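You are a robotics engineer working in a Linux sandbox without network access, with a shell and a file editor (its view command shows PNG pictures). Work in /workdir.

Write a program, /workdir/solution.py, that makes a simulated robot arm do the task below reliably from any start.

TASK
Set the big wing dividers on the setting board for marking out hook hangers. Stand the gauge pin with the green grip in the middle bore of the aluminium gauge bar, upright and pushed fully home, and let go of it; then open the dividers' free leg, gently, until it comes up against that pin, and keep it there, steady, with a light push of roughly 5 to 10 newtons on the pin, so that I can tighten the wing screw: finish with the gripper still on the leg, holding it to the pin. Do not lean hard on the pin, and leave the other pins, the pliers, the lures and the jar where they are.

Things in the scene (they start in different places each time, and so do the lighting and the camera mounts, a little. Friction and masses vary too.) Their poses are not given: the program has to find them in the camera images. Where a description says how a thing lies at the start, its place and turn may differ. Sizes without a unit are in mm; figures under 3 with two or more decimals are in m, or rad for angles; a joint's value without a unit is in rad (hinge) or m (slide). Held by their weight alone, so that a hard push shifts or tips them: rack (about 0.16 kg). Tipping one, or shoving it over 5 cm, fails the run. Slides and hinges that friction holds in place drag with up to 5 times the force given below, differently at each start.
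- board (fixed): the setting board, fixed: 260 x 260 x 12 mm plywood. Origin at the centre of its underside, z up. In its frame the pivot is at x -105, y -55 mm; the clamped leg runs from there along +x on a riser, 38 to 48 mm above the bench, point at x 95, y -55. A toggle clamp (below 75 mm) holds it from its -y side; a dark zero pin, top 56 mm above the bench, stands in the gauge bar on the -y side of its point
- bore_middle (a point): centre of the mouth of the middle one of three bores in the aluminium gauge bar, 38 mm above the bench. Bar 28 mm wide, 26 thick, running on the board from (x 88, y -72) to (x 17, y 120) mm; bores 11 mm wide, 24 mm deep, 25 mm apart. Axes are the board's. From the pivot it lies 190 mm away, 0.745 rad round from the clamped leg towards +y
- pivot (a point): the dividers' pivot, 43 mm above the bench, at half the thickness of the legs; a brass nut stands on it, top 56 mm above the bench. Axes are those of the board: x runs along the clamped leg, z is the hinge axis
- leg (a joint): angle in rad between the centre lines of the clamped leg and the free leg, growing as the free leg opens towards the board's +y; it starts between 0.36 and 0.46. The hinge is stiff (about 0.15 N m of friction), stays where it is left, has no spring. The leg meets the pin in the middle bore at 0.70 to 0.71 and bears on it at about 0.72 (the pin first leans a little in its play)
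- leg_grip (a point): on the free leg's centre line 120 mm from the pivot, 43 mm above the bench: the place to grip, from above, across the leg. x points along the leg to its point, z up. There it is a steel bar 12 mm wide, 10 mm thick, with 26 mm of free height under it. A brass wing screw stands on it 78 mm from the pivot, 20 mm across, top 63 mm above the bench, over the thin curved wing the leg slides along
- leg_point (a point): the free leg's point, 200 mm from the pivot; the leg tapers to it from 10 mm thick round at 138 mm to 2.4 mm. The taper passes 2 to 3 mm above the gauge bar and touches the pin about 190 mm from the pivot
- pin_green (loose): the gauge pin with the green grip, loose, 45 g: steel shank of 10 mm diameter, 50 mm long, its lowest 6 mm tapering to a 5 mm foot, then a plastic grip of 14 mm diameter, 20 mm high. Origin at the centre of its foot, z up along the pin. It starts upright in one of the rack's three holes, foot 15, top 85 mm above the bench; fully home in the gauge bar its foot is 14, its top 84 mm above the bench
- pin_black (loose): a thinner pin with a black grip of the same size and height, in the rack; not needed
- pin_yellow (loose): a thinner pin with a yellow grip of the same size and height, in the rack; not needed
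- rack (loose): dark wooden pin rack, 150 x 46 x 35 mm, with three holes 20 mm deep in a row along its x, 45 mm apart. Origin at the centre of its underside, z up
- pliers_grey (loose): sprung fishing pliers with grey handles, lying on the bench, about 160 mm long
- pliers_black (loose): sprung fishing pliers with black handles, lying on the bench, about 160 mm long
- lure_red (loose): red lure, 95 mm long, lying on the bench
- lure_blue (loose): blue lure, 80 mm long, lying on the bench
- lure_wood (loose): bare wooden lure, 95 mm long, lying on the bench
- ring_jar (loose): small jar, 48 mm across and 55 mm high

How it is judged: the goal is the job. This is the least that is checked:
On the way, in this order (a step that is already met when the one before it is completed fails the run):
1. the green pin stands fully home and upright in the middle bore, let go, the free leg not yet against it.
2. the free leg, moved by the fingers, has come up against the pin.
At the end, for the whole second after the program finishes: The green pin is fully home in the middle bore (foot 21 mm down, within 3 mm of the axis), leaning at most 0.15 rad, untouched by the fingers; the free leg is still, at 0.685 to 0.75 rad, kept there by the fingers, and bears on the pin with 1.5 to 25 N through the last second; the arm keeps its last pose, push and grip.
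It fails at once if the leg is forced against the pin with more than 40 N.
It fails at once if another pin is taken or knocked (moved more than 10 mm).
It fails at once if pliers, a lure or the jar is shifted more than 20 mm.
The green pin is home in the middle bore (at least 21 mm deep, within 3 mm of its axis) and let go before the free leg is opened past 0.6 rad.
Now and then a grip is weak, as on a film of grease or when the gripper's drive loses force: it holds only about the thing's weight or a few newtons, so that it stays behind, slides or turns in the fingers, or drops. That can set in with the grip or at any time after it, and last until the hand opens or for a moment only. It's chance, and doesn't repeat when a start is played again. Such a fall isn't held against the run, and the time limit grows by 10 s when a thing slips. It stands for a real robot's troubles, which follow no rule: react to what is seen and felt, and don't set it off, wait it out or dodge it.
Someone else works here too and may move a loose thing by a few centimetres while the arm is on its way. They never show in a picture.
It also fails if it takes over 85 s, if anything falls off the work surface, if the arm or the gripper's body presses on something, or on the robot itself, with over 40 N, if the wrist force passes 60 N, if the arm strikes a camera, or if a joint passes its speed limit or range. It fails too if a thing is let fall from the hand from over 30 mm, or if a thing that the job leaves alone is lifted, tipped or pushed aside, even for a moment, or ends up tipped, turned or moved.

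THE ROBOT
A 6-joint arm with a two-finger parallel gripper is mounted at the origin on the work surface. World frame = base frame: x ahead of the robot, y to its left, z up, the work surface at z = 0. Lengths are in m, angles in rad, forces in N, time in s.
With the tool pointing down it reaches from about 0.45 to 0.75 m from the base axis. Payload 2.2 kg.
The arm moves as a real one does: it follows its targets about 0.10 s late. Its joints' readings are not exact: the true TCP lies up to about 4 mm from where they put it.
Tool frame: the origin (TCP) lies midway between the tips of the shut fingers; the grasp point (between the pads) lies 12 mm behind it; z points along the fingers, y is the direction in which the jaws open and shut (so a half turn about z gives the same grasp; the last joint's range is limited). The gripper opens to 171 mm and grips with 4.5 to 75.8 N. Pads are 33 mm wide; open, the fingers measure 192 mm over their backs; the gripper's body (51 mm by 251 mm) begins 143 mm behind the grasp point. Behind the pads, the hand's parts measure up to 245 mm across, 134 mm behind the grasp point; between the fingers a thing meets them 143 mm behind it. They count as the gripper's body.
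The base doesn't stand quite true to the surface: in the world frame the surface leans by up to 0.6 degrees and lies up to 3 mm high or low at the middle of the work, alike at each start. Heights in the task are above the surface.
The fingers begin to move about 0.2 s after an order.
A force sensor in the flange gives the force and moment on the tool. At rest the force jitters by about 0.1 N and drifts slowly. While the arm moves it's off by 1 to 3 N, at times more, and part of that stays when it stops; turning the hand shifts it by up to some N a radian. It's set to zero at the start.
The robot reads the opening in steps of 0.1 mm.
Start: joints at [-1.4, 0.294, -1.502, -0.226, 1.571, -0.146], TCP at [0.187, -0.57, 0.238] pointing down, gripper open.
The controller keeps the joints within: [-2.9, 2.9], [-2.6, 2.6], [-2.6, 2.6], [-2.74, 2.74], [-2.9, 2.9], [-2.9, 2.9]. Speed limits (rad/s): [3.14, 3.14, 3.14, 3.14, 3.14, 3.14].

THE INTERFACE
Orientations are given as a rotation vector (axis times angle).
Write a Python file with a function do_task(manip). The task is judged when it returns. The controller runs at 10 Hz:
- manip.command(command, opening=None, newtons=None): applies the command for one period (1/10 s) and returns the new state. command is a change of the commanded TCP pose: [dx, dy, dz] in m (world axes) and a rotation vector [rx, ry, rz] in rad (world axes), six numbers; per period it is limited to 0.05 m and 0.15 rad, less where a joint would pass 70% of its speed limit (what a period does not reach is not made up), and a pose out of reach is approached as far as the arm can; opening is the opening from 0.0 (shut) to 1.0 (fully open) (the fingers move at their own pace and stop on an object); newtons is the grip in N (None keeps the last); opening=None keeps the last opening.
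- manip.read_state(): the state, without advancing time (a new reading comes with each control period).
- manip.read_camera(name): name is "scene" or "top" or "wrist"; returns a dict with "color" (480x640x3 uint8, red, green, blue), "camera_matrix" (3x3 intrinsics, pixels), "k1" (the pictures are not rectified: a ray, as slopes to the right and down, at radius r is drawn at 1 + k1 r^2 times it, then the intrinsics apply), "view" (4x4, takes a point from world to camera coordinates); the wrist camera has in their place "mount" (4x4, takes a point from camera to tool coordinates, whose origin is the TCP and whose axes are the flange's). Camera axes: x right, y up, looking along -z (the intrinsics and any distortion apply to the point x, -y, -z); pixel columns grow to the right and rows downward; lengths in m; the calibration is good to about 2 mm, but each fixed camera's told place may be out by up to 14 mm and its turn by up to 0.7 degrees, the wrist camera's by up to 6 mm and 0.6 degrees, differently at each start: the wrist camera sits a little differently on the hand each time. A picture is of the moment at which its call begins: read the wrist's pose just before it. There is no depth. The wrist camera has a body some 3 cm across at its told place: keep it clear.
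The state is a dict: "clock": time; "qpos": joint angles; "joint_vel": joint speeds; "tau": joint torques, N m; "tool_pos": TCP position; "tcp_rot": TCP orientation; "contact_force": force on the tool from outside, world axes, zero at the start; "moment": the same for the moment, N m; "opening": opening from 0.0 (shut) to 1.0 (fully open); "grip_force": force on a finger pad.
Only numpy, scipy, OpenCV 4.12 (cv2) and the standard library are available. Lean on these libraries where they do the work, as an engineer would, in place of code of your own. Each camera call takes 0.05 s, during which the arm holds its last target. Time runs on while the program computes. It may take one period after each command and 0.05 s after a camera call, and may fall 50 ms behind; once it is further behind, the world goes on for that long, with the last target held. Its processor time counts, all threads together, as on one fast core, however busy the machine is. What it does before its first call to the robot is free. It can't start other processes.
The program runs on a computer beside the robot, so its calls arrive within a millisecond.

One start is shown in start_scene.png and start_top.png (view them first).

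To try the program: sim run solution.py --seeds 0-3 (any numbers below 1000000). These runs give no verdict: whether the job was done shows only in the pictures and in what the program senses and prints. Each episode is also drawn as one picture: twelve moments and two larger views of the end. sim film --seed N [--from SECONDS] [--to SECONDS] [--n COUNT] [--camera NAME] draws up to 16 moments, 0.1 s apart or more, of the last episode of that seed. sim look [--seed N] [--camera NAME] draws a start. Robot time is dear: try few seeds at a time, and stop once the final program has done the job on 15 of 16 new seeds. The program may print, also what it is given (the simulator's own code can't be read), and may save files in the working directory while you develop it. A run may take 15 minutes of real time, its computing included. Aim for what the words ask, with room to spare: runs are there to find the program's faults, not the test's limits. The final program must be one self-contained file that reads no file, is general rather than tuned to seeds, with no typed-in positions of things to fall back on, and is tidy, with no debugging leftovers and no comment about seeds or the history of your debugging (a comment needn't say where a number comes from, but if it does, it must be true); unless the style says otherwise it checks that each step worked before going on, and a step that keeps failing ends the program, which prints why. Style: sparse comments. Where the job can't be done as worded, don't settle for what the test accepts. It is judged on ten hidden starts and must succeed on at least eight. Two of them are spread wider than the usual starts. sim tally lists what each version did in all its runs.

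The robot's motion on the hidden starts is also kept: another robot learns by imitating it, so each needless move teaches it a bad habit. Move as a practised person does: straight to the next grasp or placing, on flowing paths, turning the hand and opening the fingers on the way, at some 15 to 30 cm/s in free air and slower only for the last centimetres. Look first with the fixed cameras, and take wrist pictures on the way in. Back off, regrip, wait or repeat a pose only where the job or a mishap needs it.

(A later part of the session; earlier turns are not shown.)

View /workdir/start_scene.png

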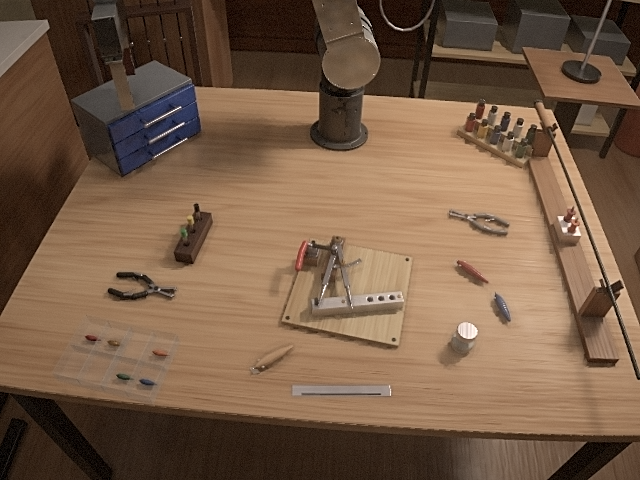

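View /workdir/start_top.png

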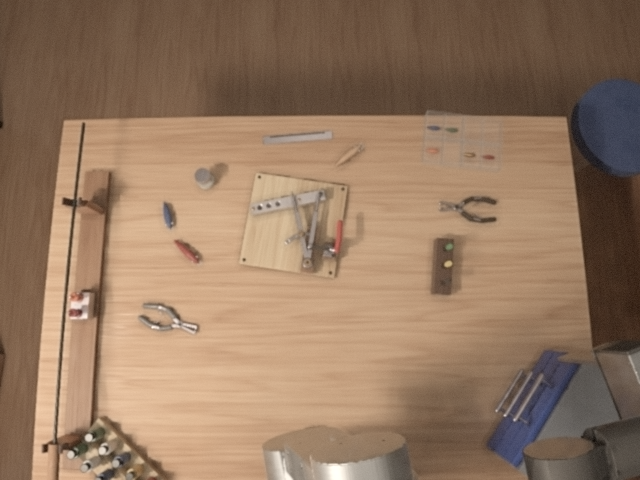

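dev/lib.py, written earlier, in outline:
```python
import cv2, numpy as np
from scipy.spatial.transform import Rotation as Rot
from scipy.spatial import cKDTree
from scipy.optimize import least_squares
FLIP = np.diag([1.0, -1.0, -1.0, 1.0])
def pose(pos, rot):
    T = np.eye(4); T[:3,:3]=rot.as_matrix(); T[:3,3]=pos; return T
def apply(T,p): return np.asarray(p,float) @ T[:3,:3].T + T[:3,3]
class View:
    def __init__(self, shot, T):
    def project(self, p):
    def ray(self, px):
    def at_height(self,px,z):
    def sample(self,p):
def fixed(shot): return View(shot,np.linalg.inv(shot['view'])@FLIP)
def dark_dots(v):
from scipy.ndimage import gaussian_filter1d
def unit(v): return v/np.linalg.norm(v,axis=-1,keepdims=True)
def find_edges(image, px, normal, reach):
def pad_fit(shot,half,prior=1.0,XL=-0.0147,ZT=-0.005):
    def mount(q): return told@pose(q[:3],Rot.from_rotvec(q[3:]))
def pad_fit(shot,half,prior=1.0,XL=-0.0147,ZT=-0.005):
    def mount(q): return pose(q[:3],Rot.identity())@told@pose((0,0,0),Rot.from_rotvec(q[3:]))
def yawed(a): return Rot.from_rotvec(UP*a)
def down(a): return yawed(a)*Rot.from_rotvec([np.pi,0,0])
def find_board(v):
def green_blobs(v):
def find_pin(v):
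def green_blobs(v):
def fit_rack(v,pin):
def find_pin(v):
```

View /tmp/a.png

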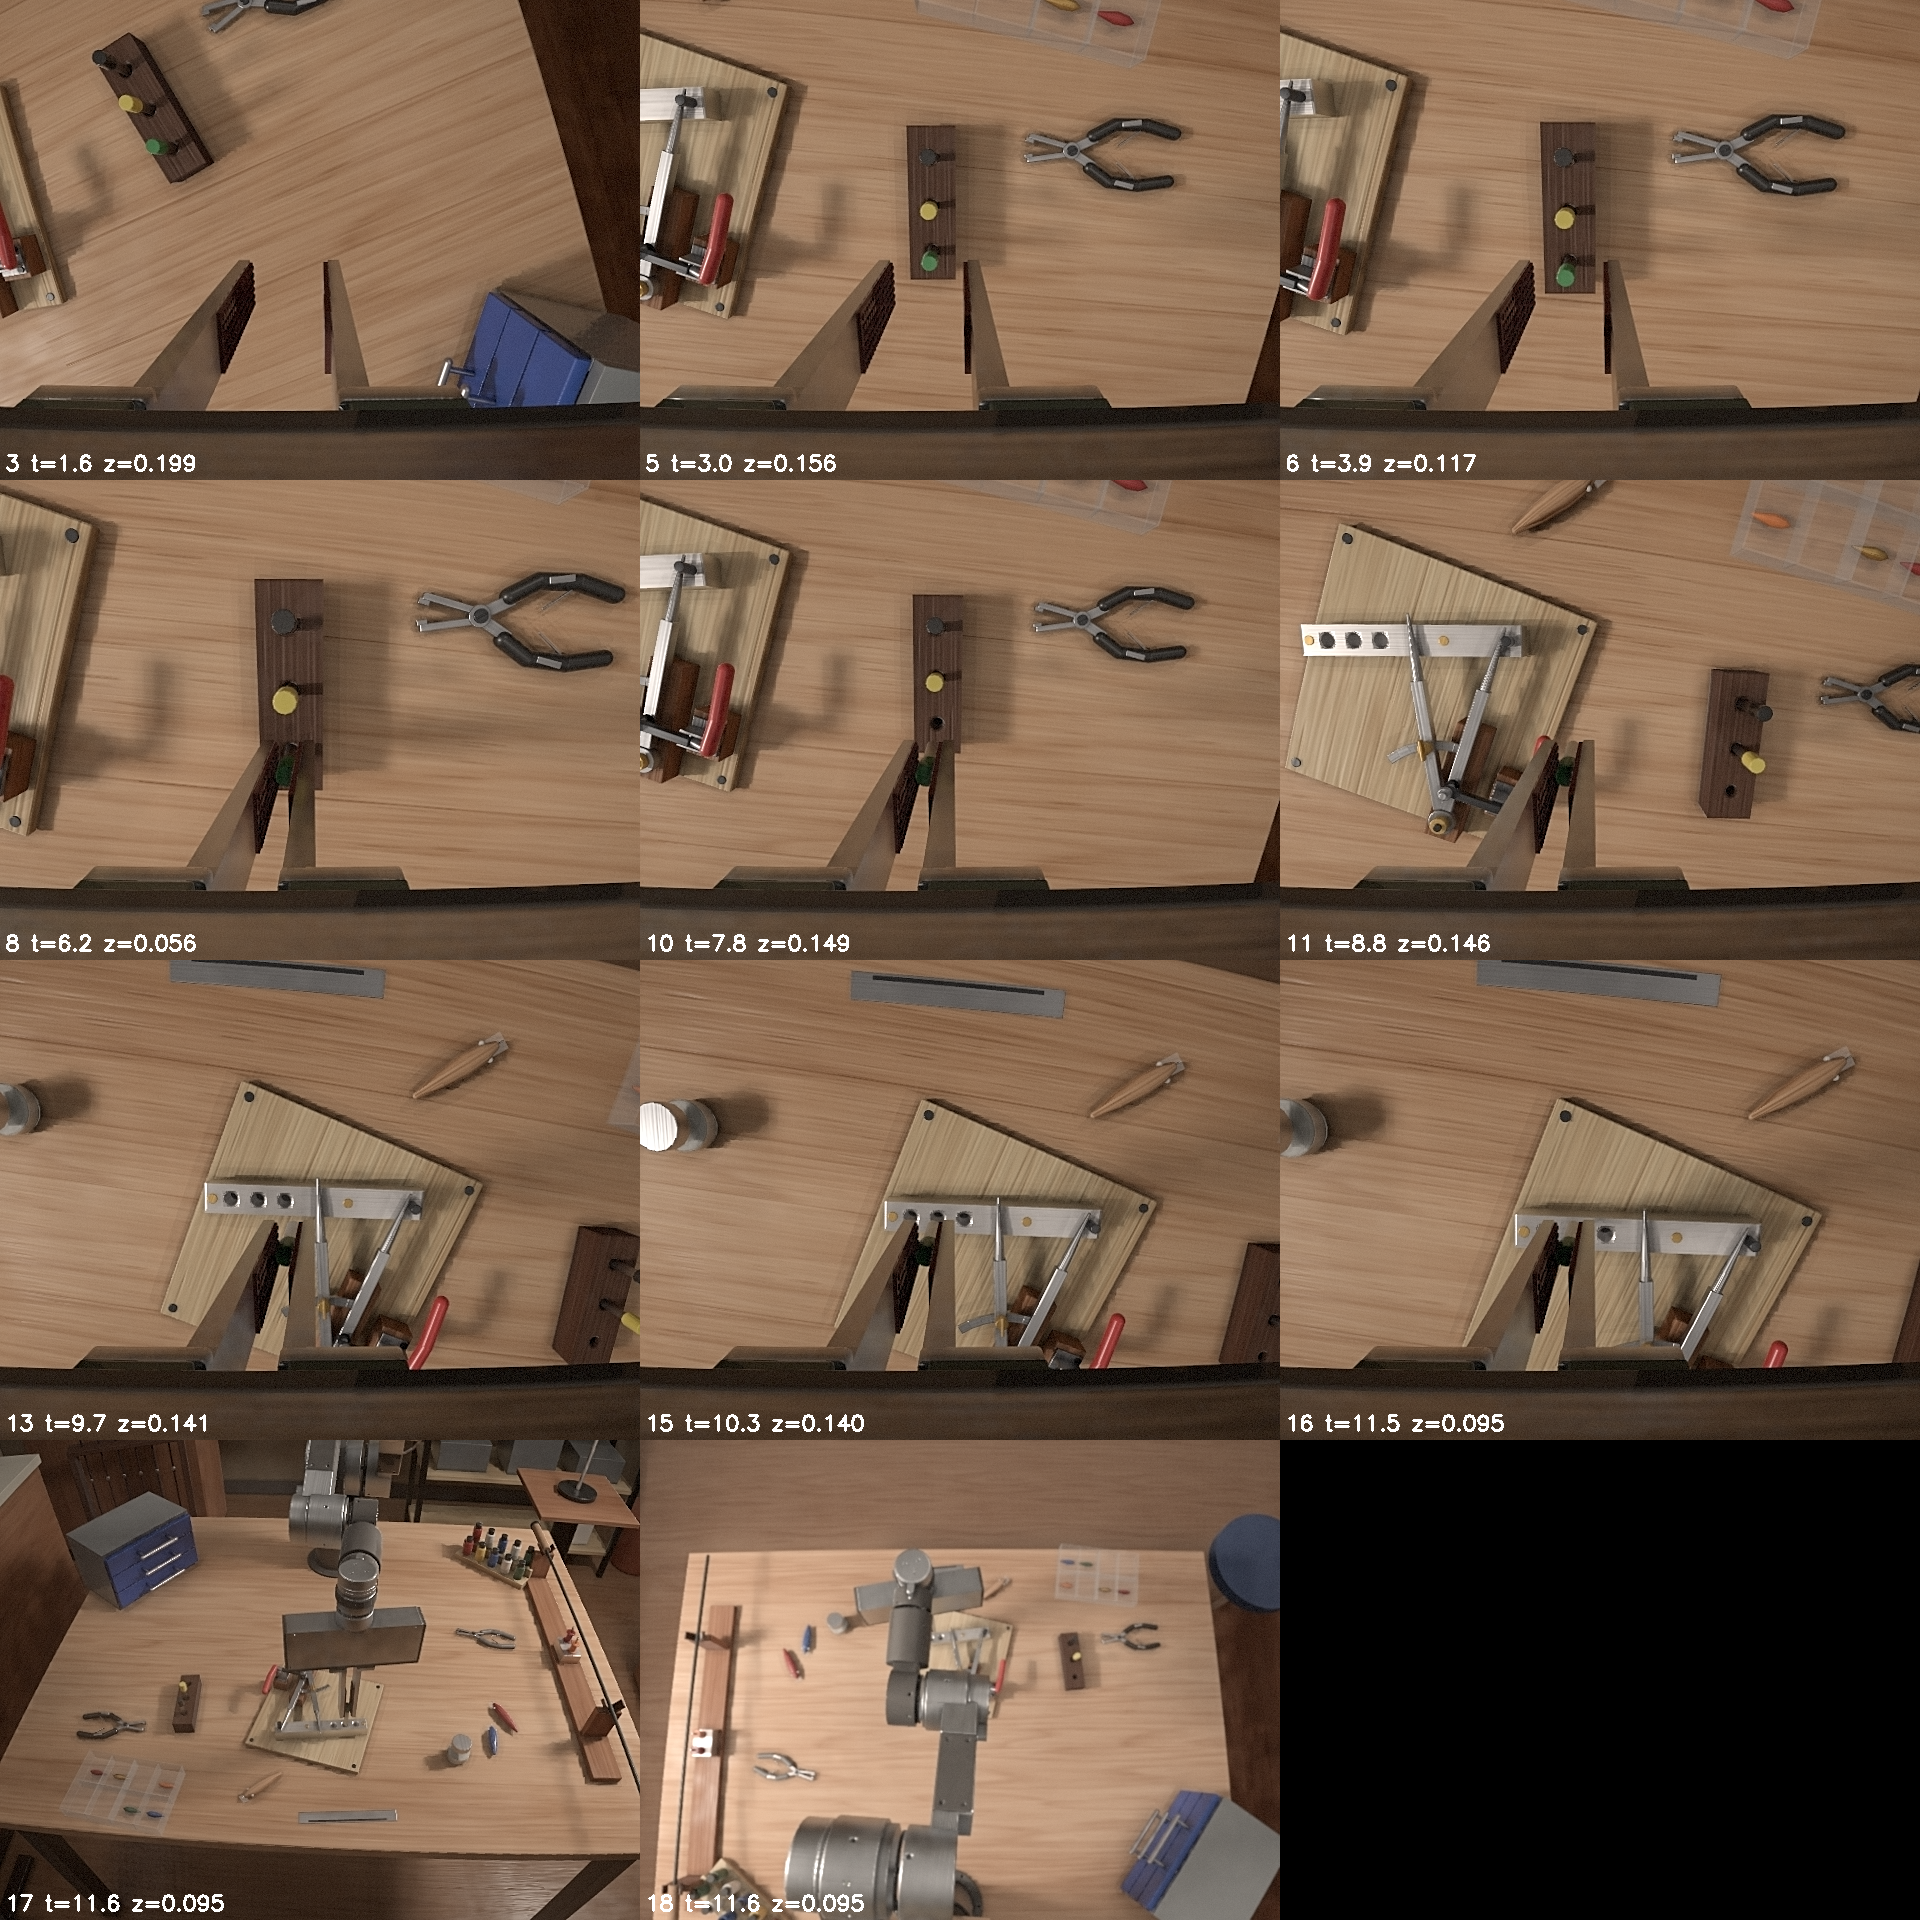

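```bash
cd /workdir; cat > dev/t5.py <<'E'
import sys; sys.path.insert(0,'dev')
from lib import *; import pickle
np.set_printoptions(precision=1,suppress=True,linewidth=160)
T=[];Z=[]
for n in('p1_0','p1_1'):
    log,sh=pickle.load(open(f'data/{n}.pkl','rb'))
    _,B0=find_board(fixed(sh[0])); w=sh[2]; q=pad_fit(w,.0855,ZT=-.004)[0]
    M=pose(q[:3],Rot.identity())@w['mount']@FLIP@pose((0,0,0),Rot.from_rotvec(q[3:]))
    V=lambda s:View(s,pose(s['state']['tool_pos'],Rot.from_rotvec(s['state']['tcp_rot']))@M)
    print('coarse',apply(B0,BORE)*1e3)
    for i in range(3,11):
        v=V(sh[i]); print(i,[(v.at_height(c,.075)*1e3,a,c) for c,a in green_blobs(v) if a>50])
    for i in range(11,17):
        v=V(sh[i]); g=cv2.GaussianBlur(v.rgb[...,0],(0,0),1); bh=cv2.morphologyEx(g,cv2.MORPH_CLOSE,np.ones((17,17)))
        _,_,st,c=cv2.connectedComponentsWithStats((g<.7*bh).astype(np.uint8)); c=c[(st[:,4]>35)&(st[:,2:4].max(1)<16)]
        d,k=cKDTree(c).query(v.project(apply(B0,SCREWS))); ok=d<25
        Bq=lambda q:B0@pose(q[:3],yawed(q[3]))
        f=least_squares(lambda q:(v.project(apply(Bq(q),SCREWS[ok]+[0,0,.001]))-c[k[ok]]).ravel(),np.zeros(4))
        B=Bq(f.x); print(i,ok.sum(),apply(B,BORE)*1e3,f.x[3].round(4),f.fun)
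        if i in(12,13):
            g=np.stack(np.meshgrid(np.arange(-.13,.13,.0003),np.arange(.13,-.09,-.0003)),-1)
            im=v.sample(apply(B,np.dstack([g,np.full(g.shape[:2],.038)]))).astype(np.uint8)[...,::-1].copy()
            for b in list(BORES)+[PIVOT]: cv2.drawMarker(im,(round((b[0]+.13)/.0003),round((.13-b[1])/.0003)),(0,0,255),0,10)
            T.append(im)
    for i in(6,8,10,12,16): Z.append(cv2.resize(sh[i]['color'][235:325,250:320,::-1],None,fx=5,fy=5,interpolation=cv2.INTER_CUBIC))
cv2.imwrite('/tmp/a.png',np.vstack([np.hstack(T[:2]),np.hstack(T[2:])]))
cv2.imwrite('/tmp/b.png',np.vstack([np.hstack(Z[:5]),np.hstack(Z[5:])]))
E
python3 dev/t5.py
```

View /tmp/a.png

View /tmp/b.png

```text
coarse [683.9  37.5  38. ]
3 [(array([ 570.1, -340.9,   75. ]), np.int32(271), array([155.6, 146.1]))]
4 [(array([ 570. , -340.1,   75. ]), np.int32(234), array([263.5, 210.6]))]
5 [(array([ 570.3, -340.2,   75. ]), np.int32(276), array([289.1, 261.1]))]
6 [(array([ 570.5, -340.2,   75. ]), np.int32(363), array([285.3, 275. ]))]
7 [(array([ 570.6, -340.7,   75. ]), np.int32(541), array([286.6, 291.9]))]
8 [(array([ 570.5, -338.6,   75. ]), np.int32(331), array([283.4, 291.6]))]
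9 [(array([ 556.5, -336.1,   75. ]), np.int32(310), array([283.4, 291.7]))]
10 [(array([ 532.9, -332. ,   75. ]), np.int32(273), array([283. , 293.2]))]
11 3 [672.4  36.2  37.5] 0.0043 [ 0.4 -0.4  0.3  0.3 -0.6  0. ]
12 3 [671.9  36.8  36.4] 0.0048 [ 0.5 -0.6  0.4  0.4 -0.8  0.1]
13 3 [671.7  36.7  36.2] 0.006 [ 0.4 -0.8  0.6  0.4 -0.9  0.3]
14 2 [671.9  36.1  33.4] 0.0045 [ 0. -0.  0. -0.]
15 3 [676.9  39.7  17. ] -0.0498 [  7.3   5.4 -10.4   1.6   3.5  -5.9]
16 2 [672.   36.1  33.5] 0.0044 [ 0.  0.  0. -0.]
coarse [629.5 228.6  38. ]
3 [(array([ 485.4, -198.2,   75. ]), np.int32(279), array([119.6, 213.2])), (array([ 184.2, -285.8,   75. ]), np.int32(194), array([355.5, 399.4])), (array([ 158.6, -326. ,   75. ]), np.int32(65), array([398.7, 399. ]))]
4 [(array([ 484.8, -197.7,   75. ]), np.int32(245), array([250.5, 212.5])), (array([ 260.5, -265.3,   75. ]), np.int32(527), array([380.1, 399.1]))]
5 [(array([ 484.6, -198.2,   75. ]), np.int32(289), array([303.1, 242.4])), (array([ 319.8, -245. ,   75. ]), np.int32(477), array([380.2, 399.2]))]
6 [(array([ 484.7, -198.3,   75. ]), np.int32(380), array([301.1, 253.3])), (array([ 349.2, -239.2,   75. ]), np.int32(479), array([376.5, 399.2]))]
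7 [(array([ 484.7, -198.1,   75. ]), np.int32(669), array([277.2, 290.1])), (array([ 399.2, -242.3,   75. ]), np.int32(295), array([366.6, 399.3]))]
8 [(array([ 487.9, -197.8,   75. ]), np.int32(270), array([275.6, 285.5])), (array([ 404.2, -211. ,   75. ]), np.int32(434), array([318.9, 399.6]))]
9 [(array([ 475.4, -190.9,   75. ]), np.int32(259), array([275.6, 285.8])), (array([ 378. , -207.9,   75. ]), np.int32(560), array([321. , 399.6]))]
10 [(array([ 455.9, -180.2,   75. ]), np.int32(242), array([275.6, 286. ])), (array([ 336.9, -200.1,   75. ]), np.int32(535), array([320. , 399.6]))]
11 4 [637.4 209.2  37.1] -0.0026 [-0.9  1.6  0.6 -0.4 -0.3 -1.5  0.7  0.4]
12 4 [637.2 208.7  37.5] 0.0026 [-0.3  0.5  0.5 -0.5  0.2 -0.2 -0.3  0.2]
13 3 [637.5 208.4  36.5] 0.0032 [-0.1 -0.2  0.3  0.1 -0.2  0.1]
14 2 [637.5 208.3  35.3] 0.0018 [-0. -0. -0. -0.]
15 2 [637.4 208.1  35.5] 0.0032 [-0.  0. -0. -0.]
16 1 [636.6 215.9  46.5] -0.0012 [ 0. -0.]
```

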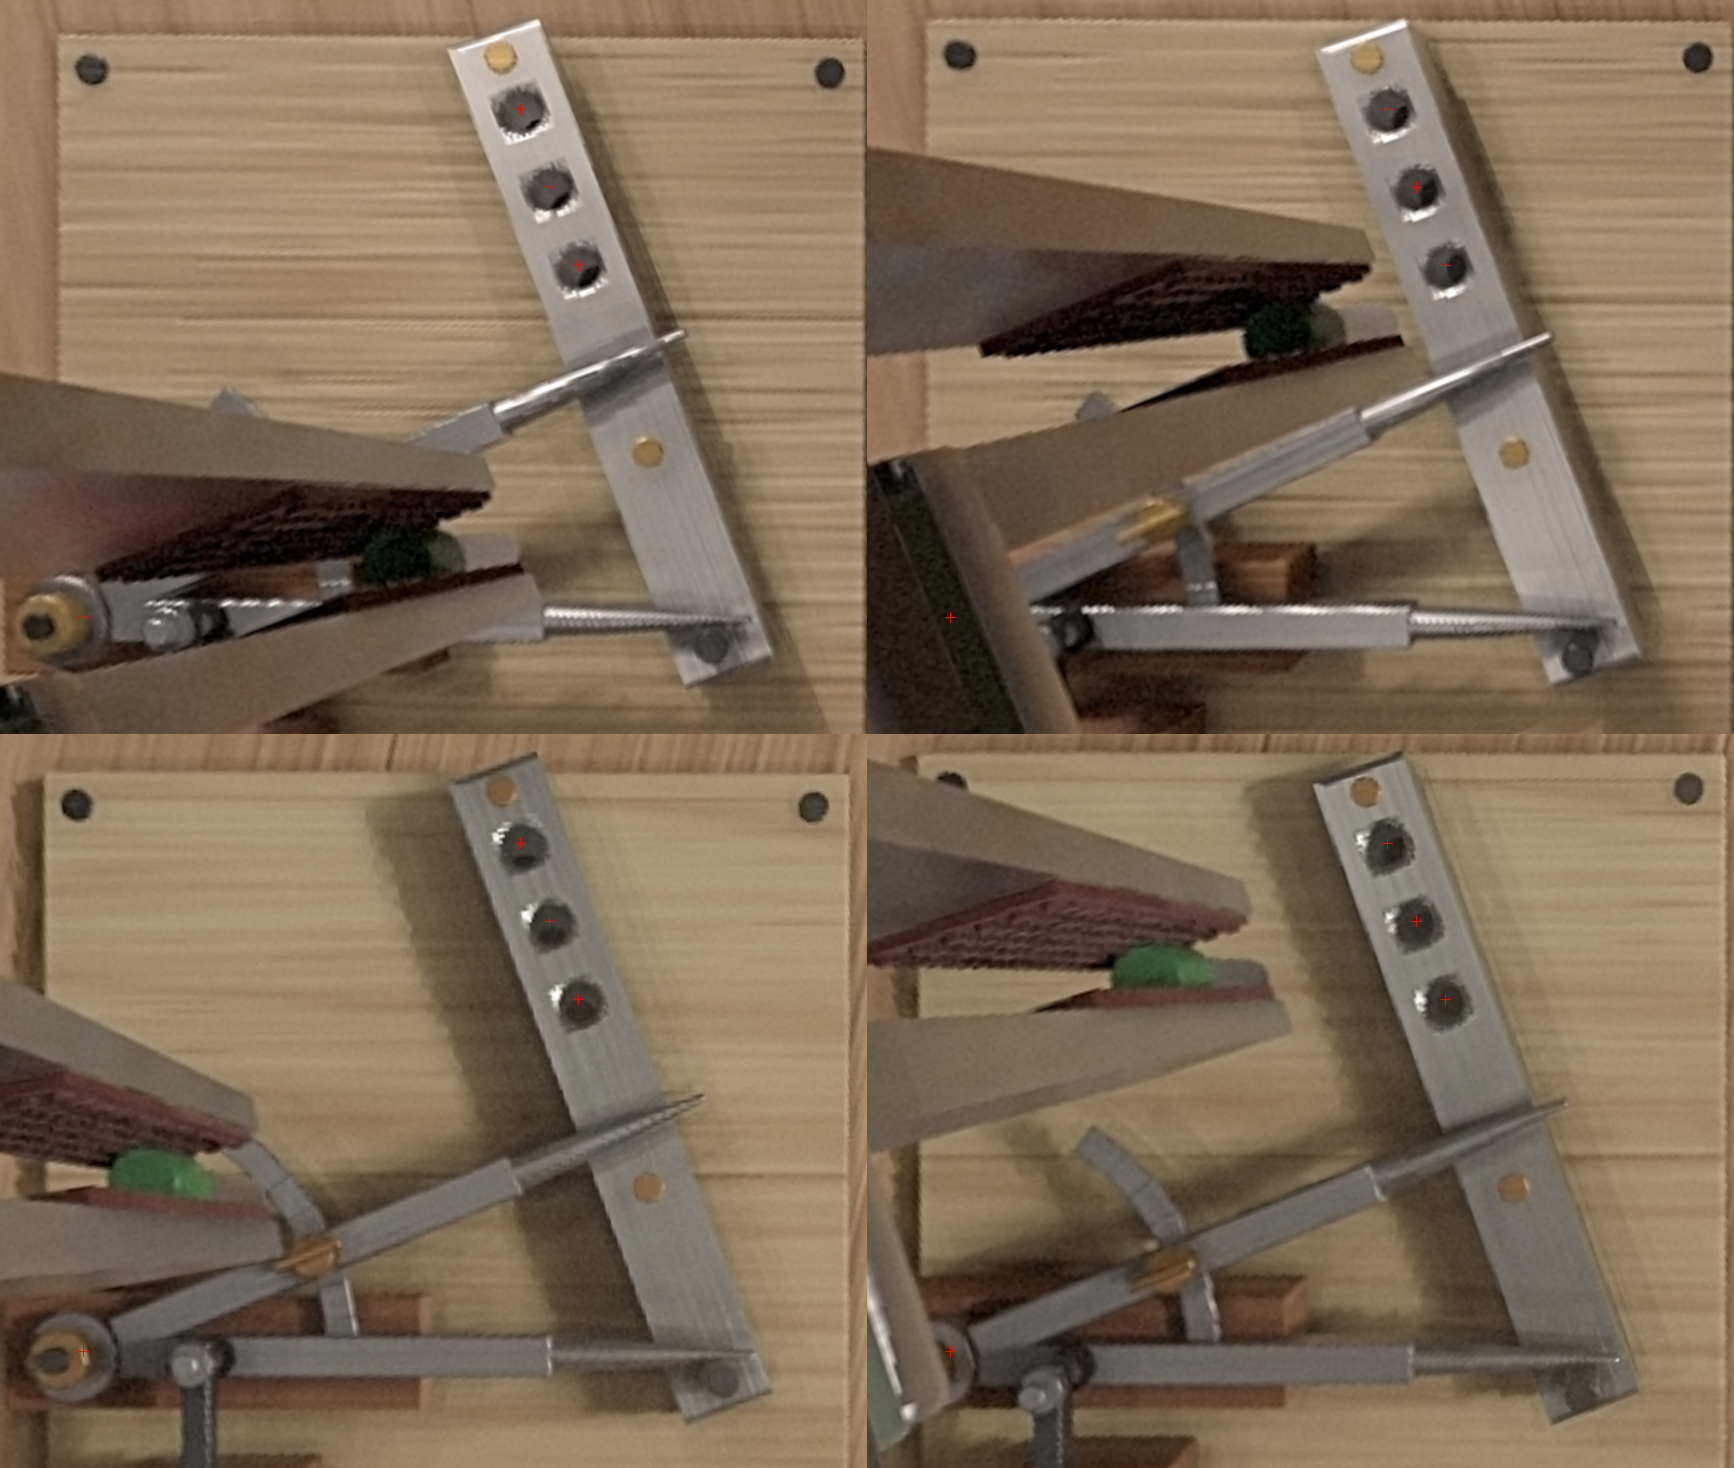

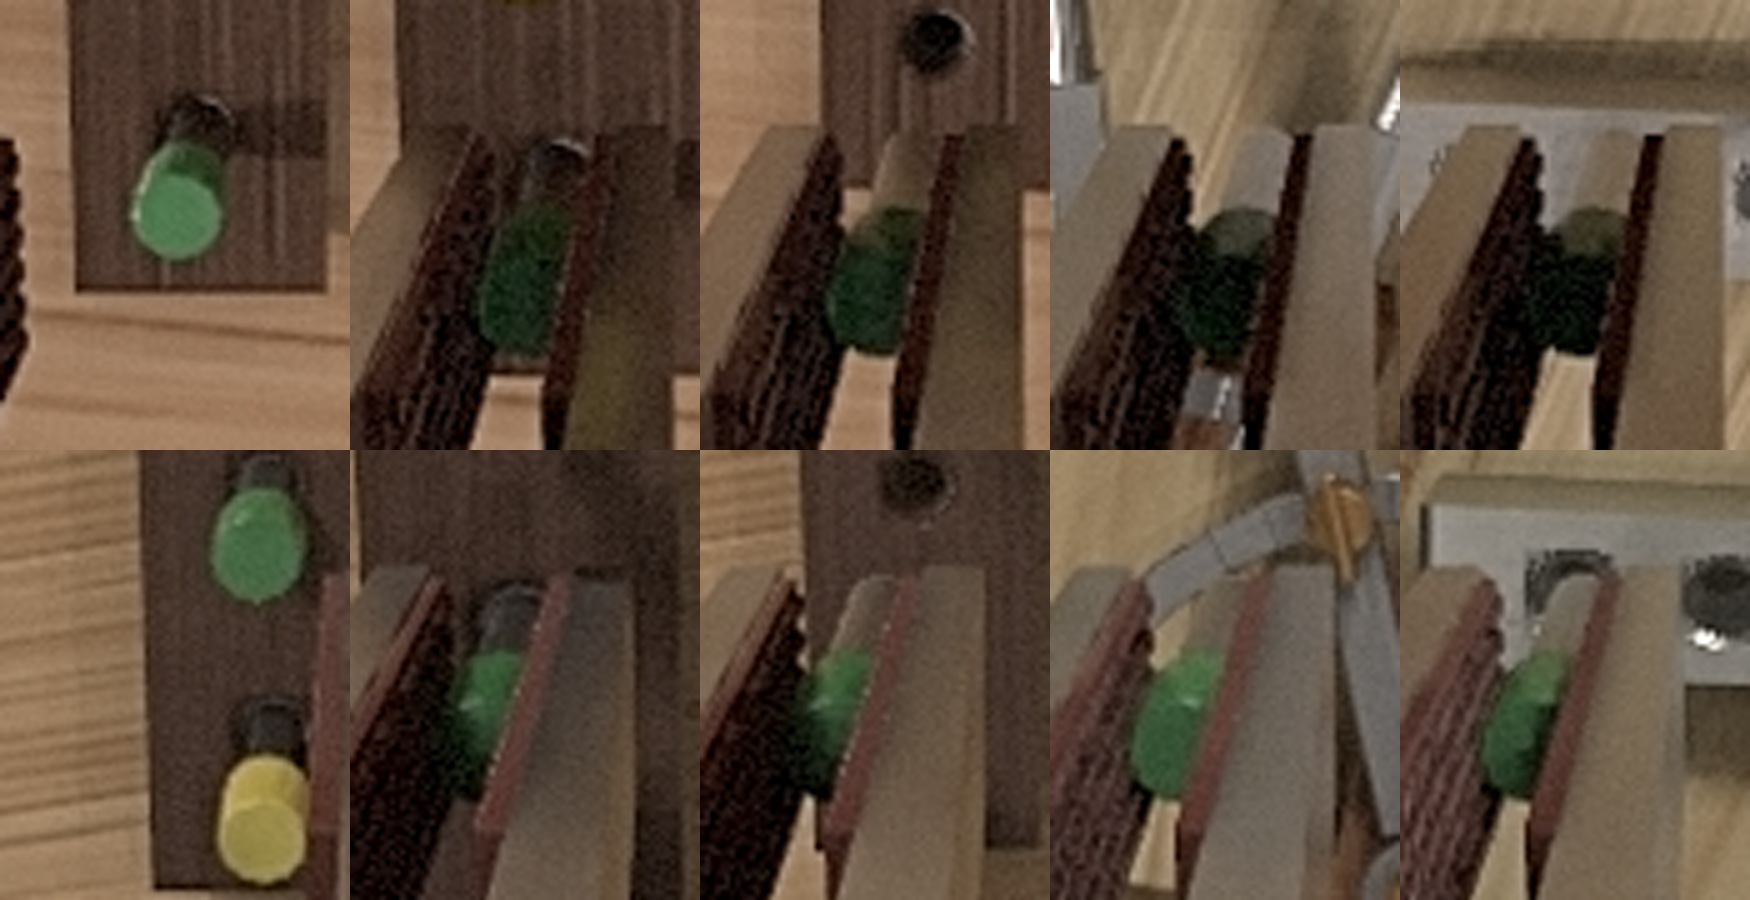

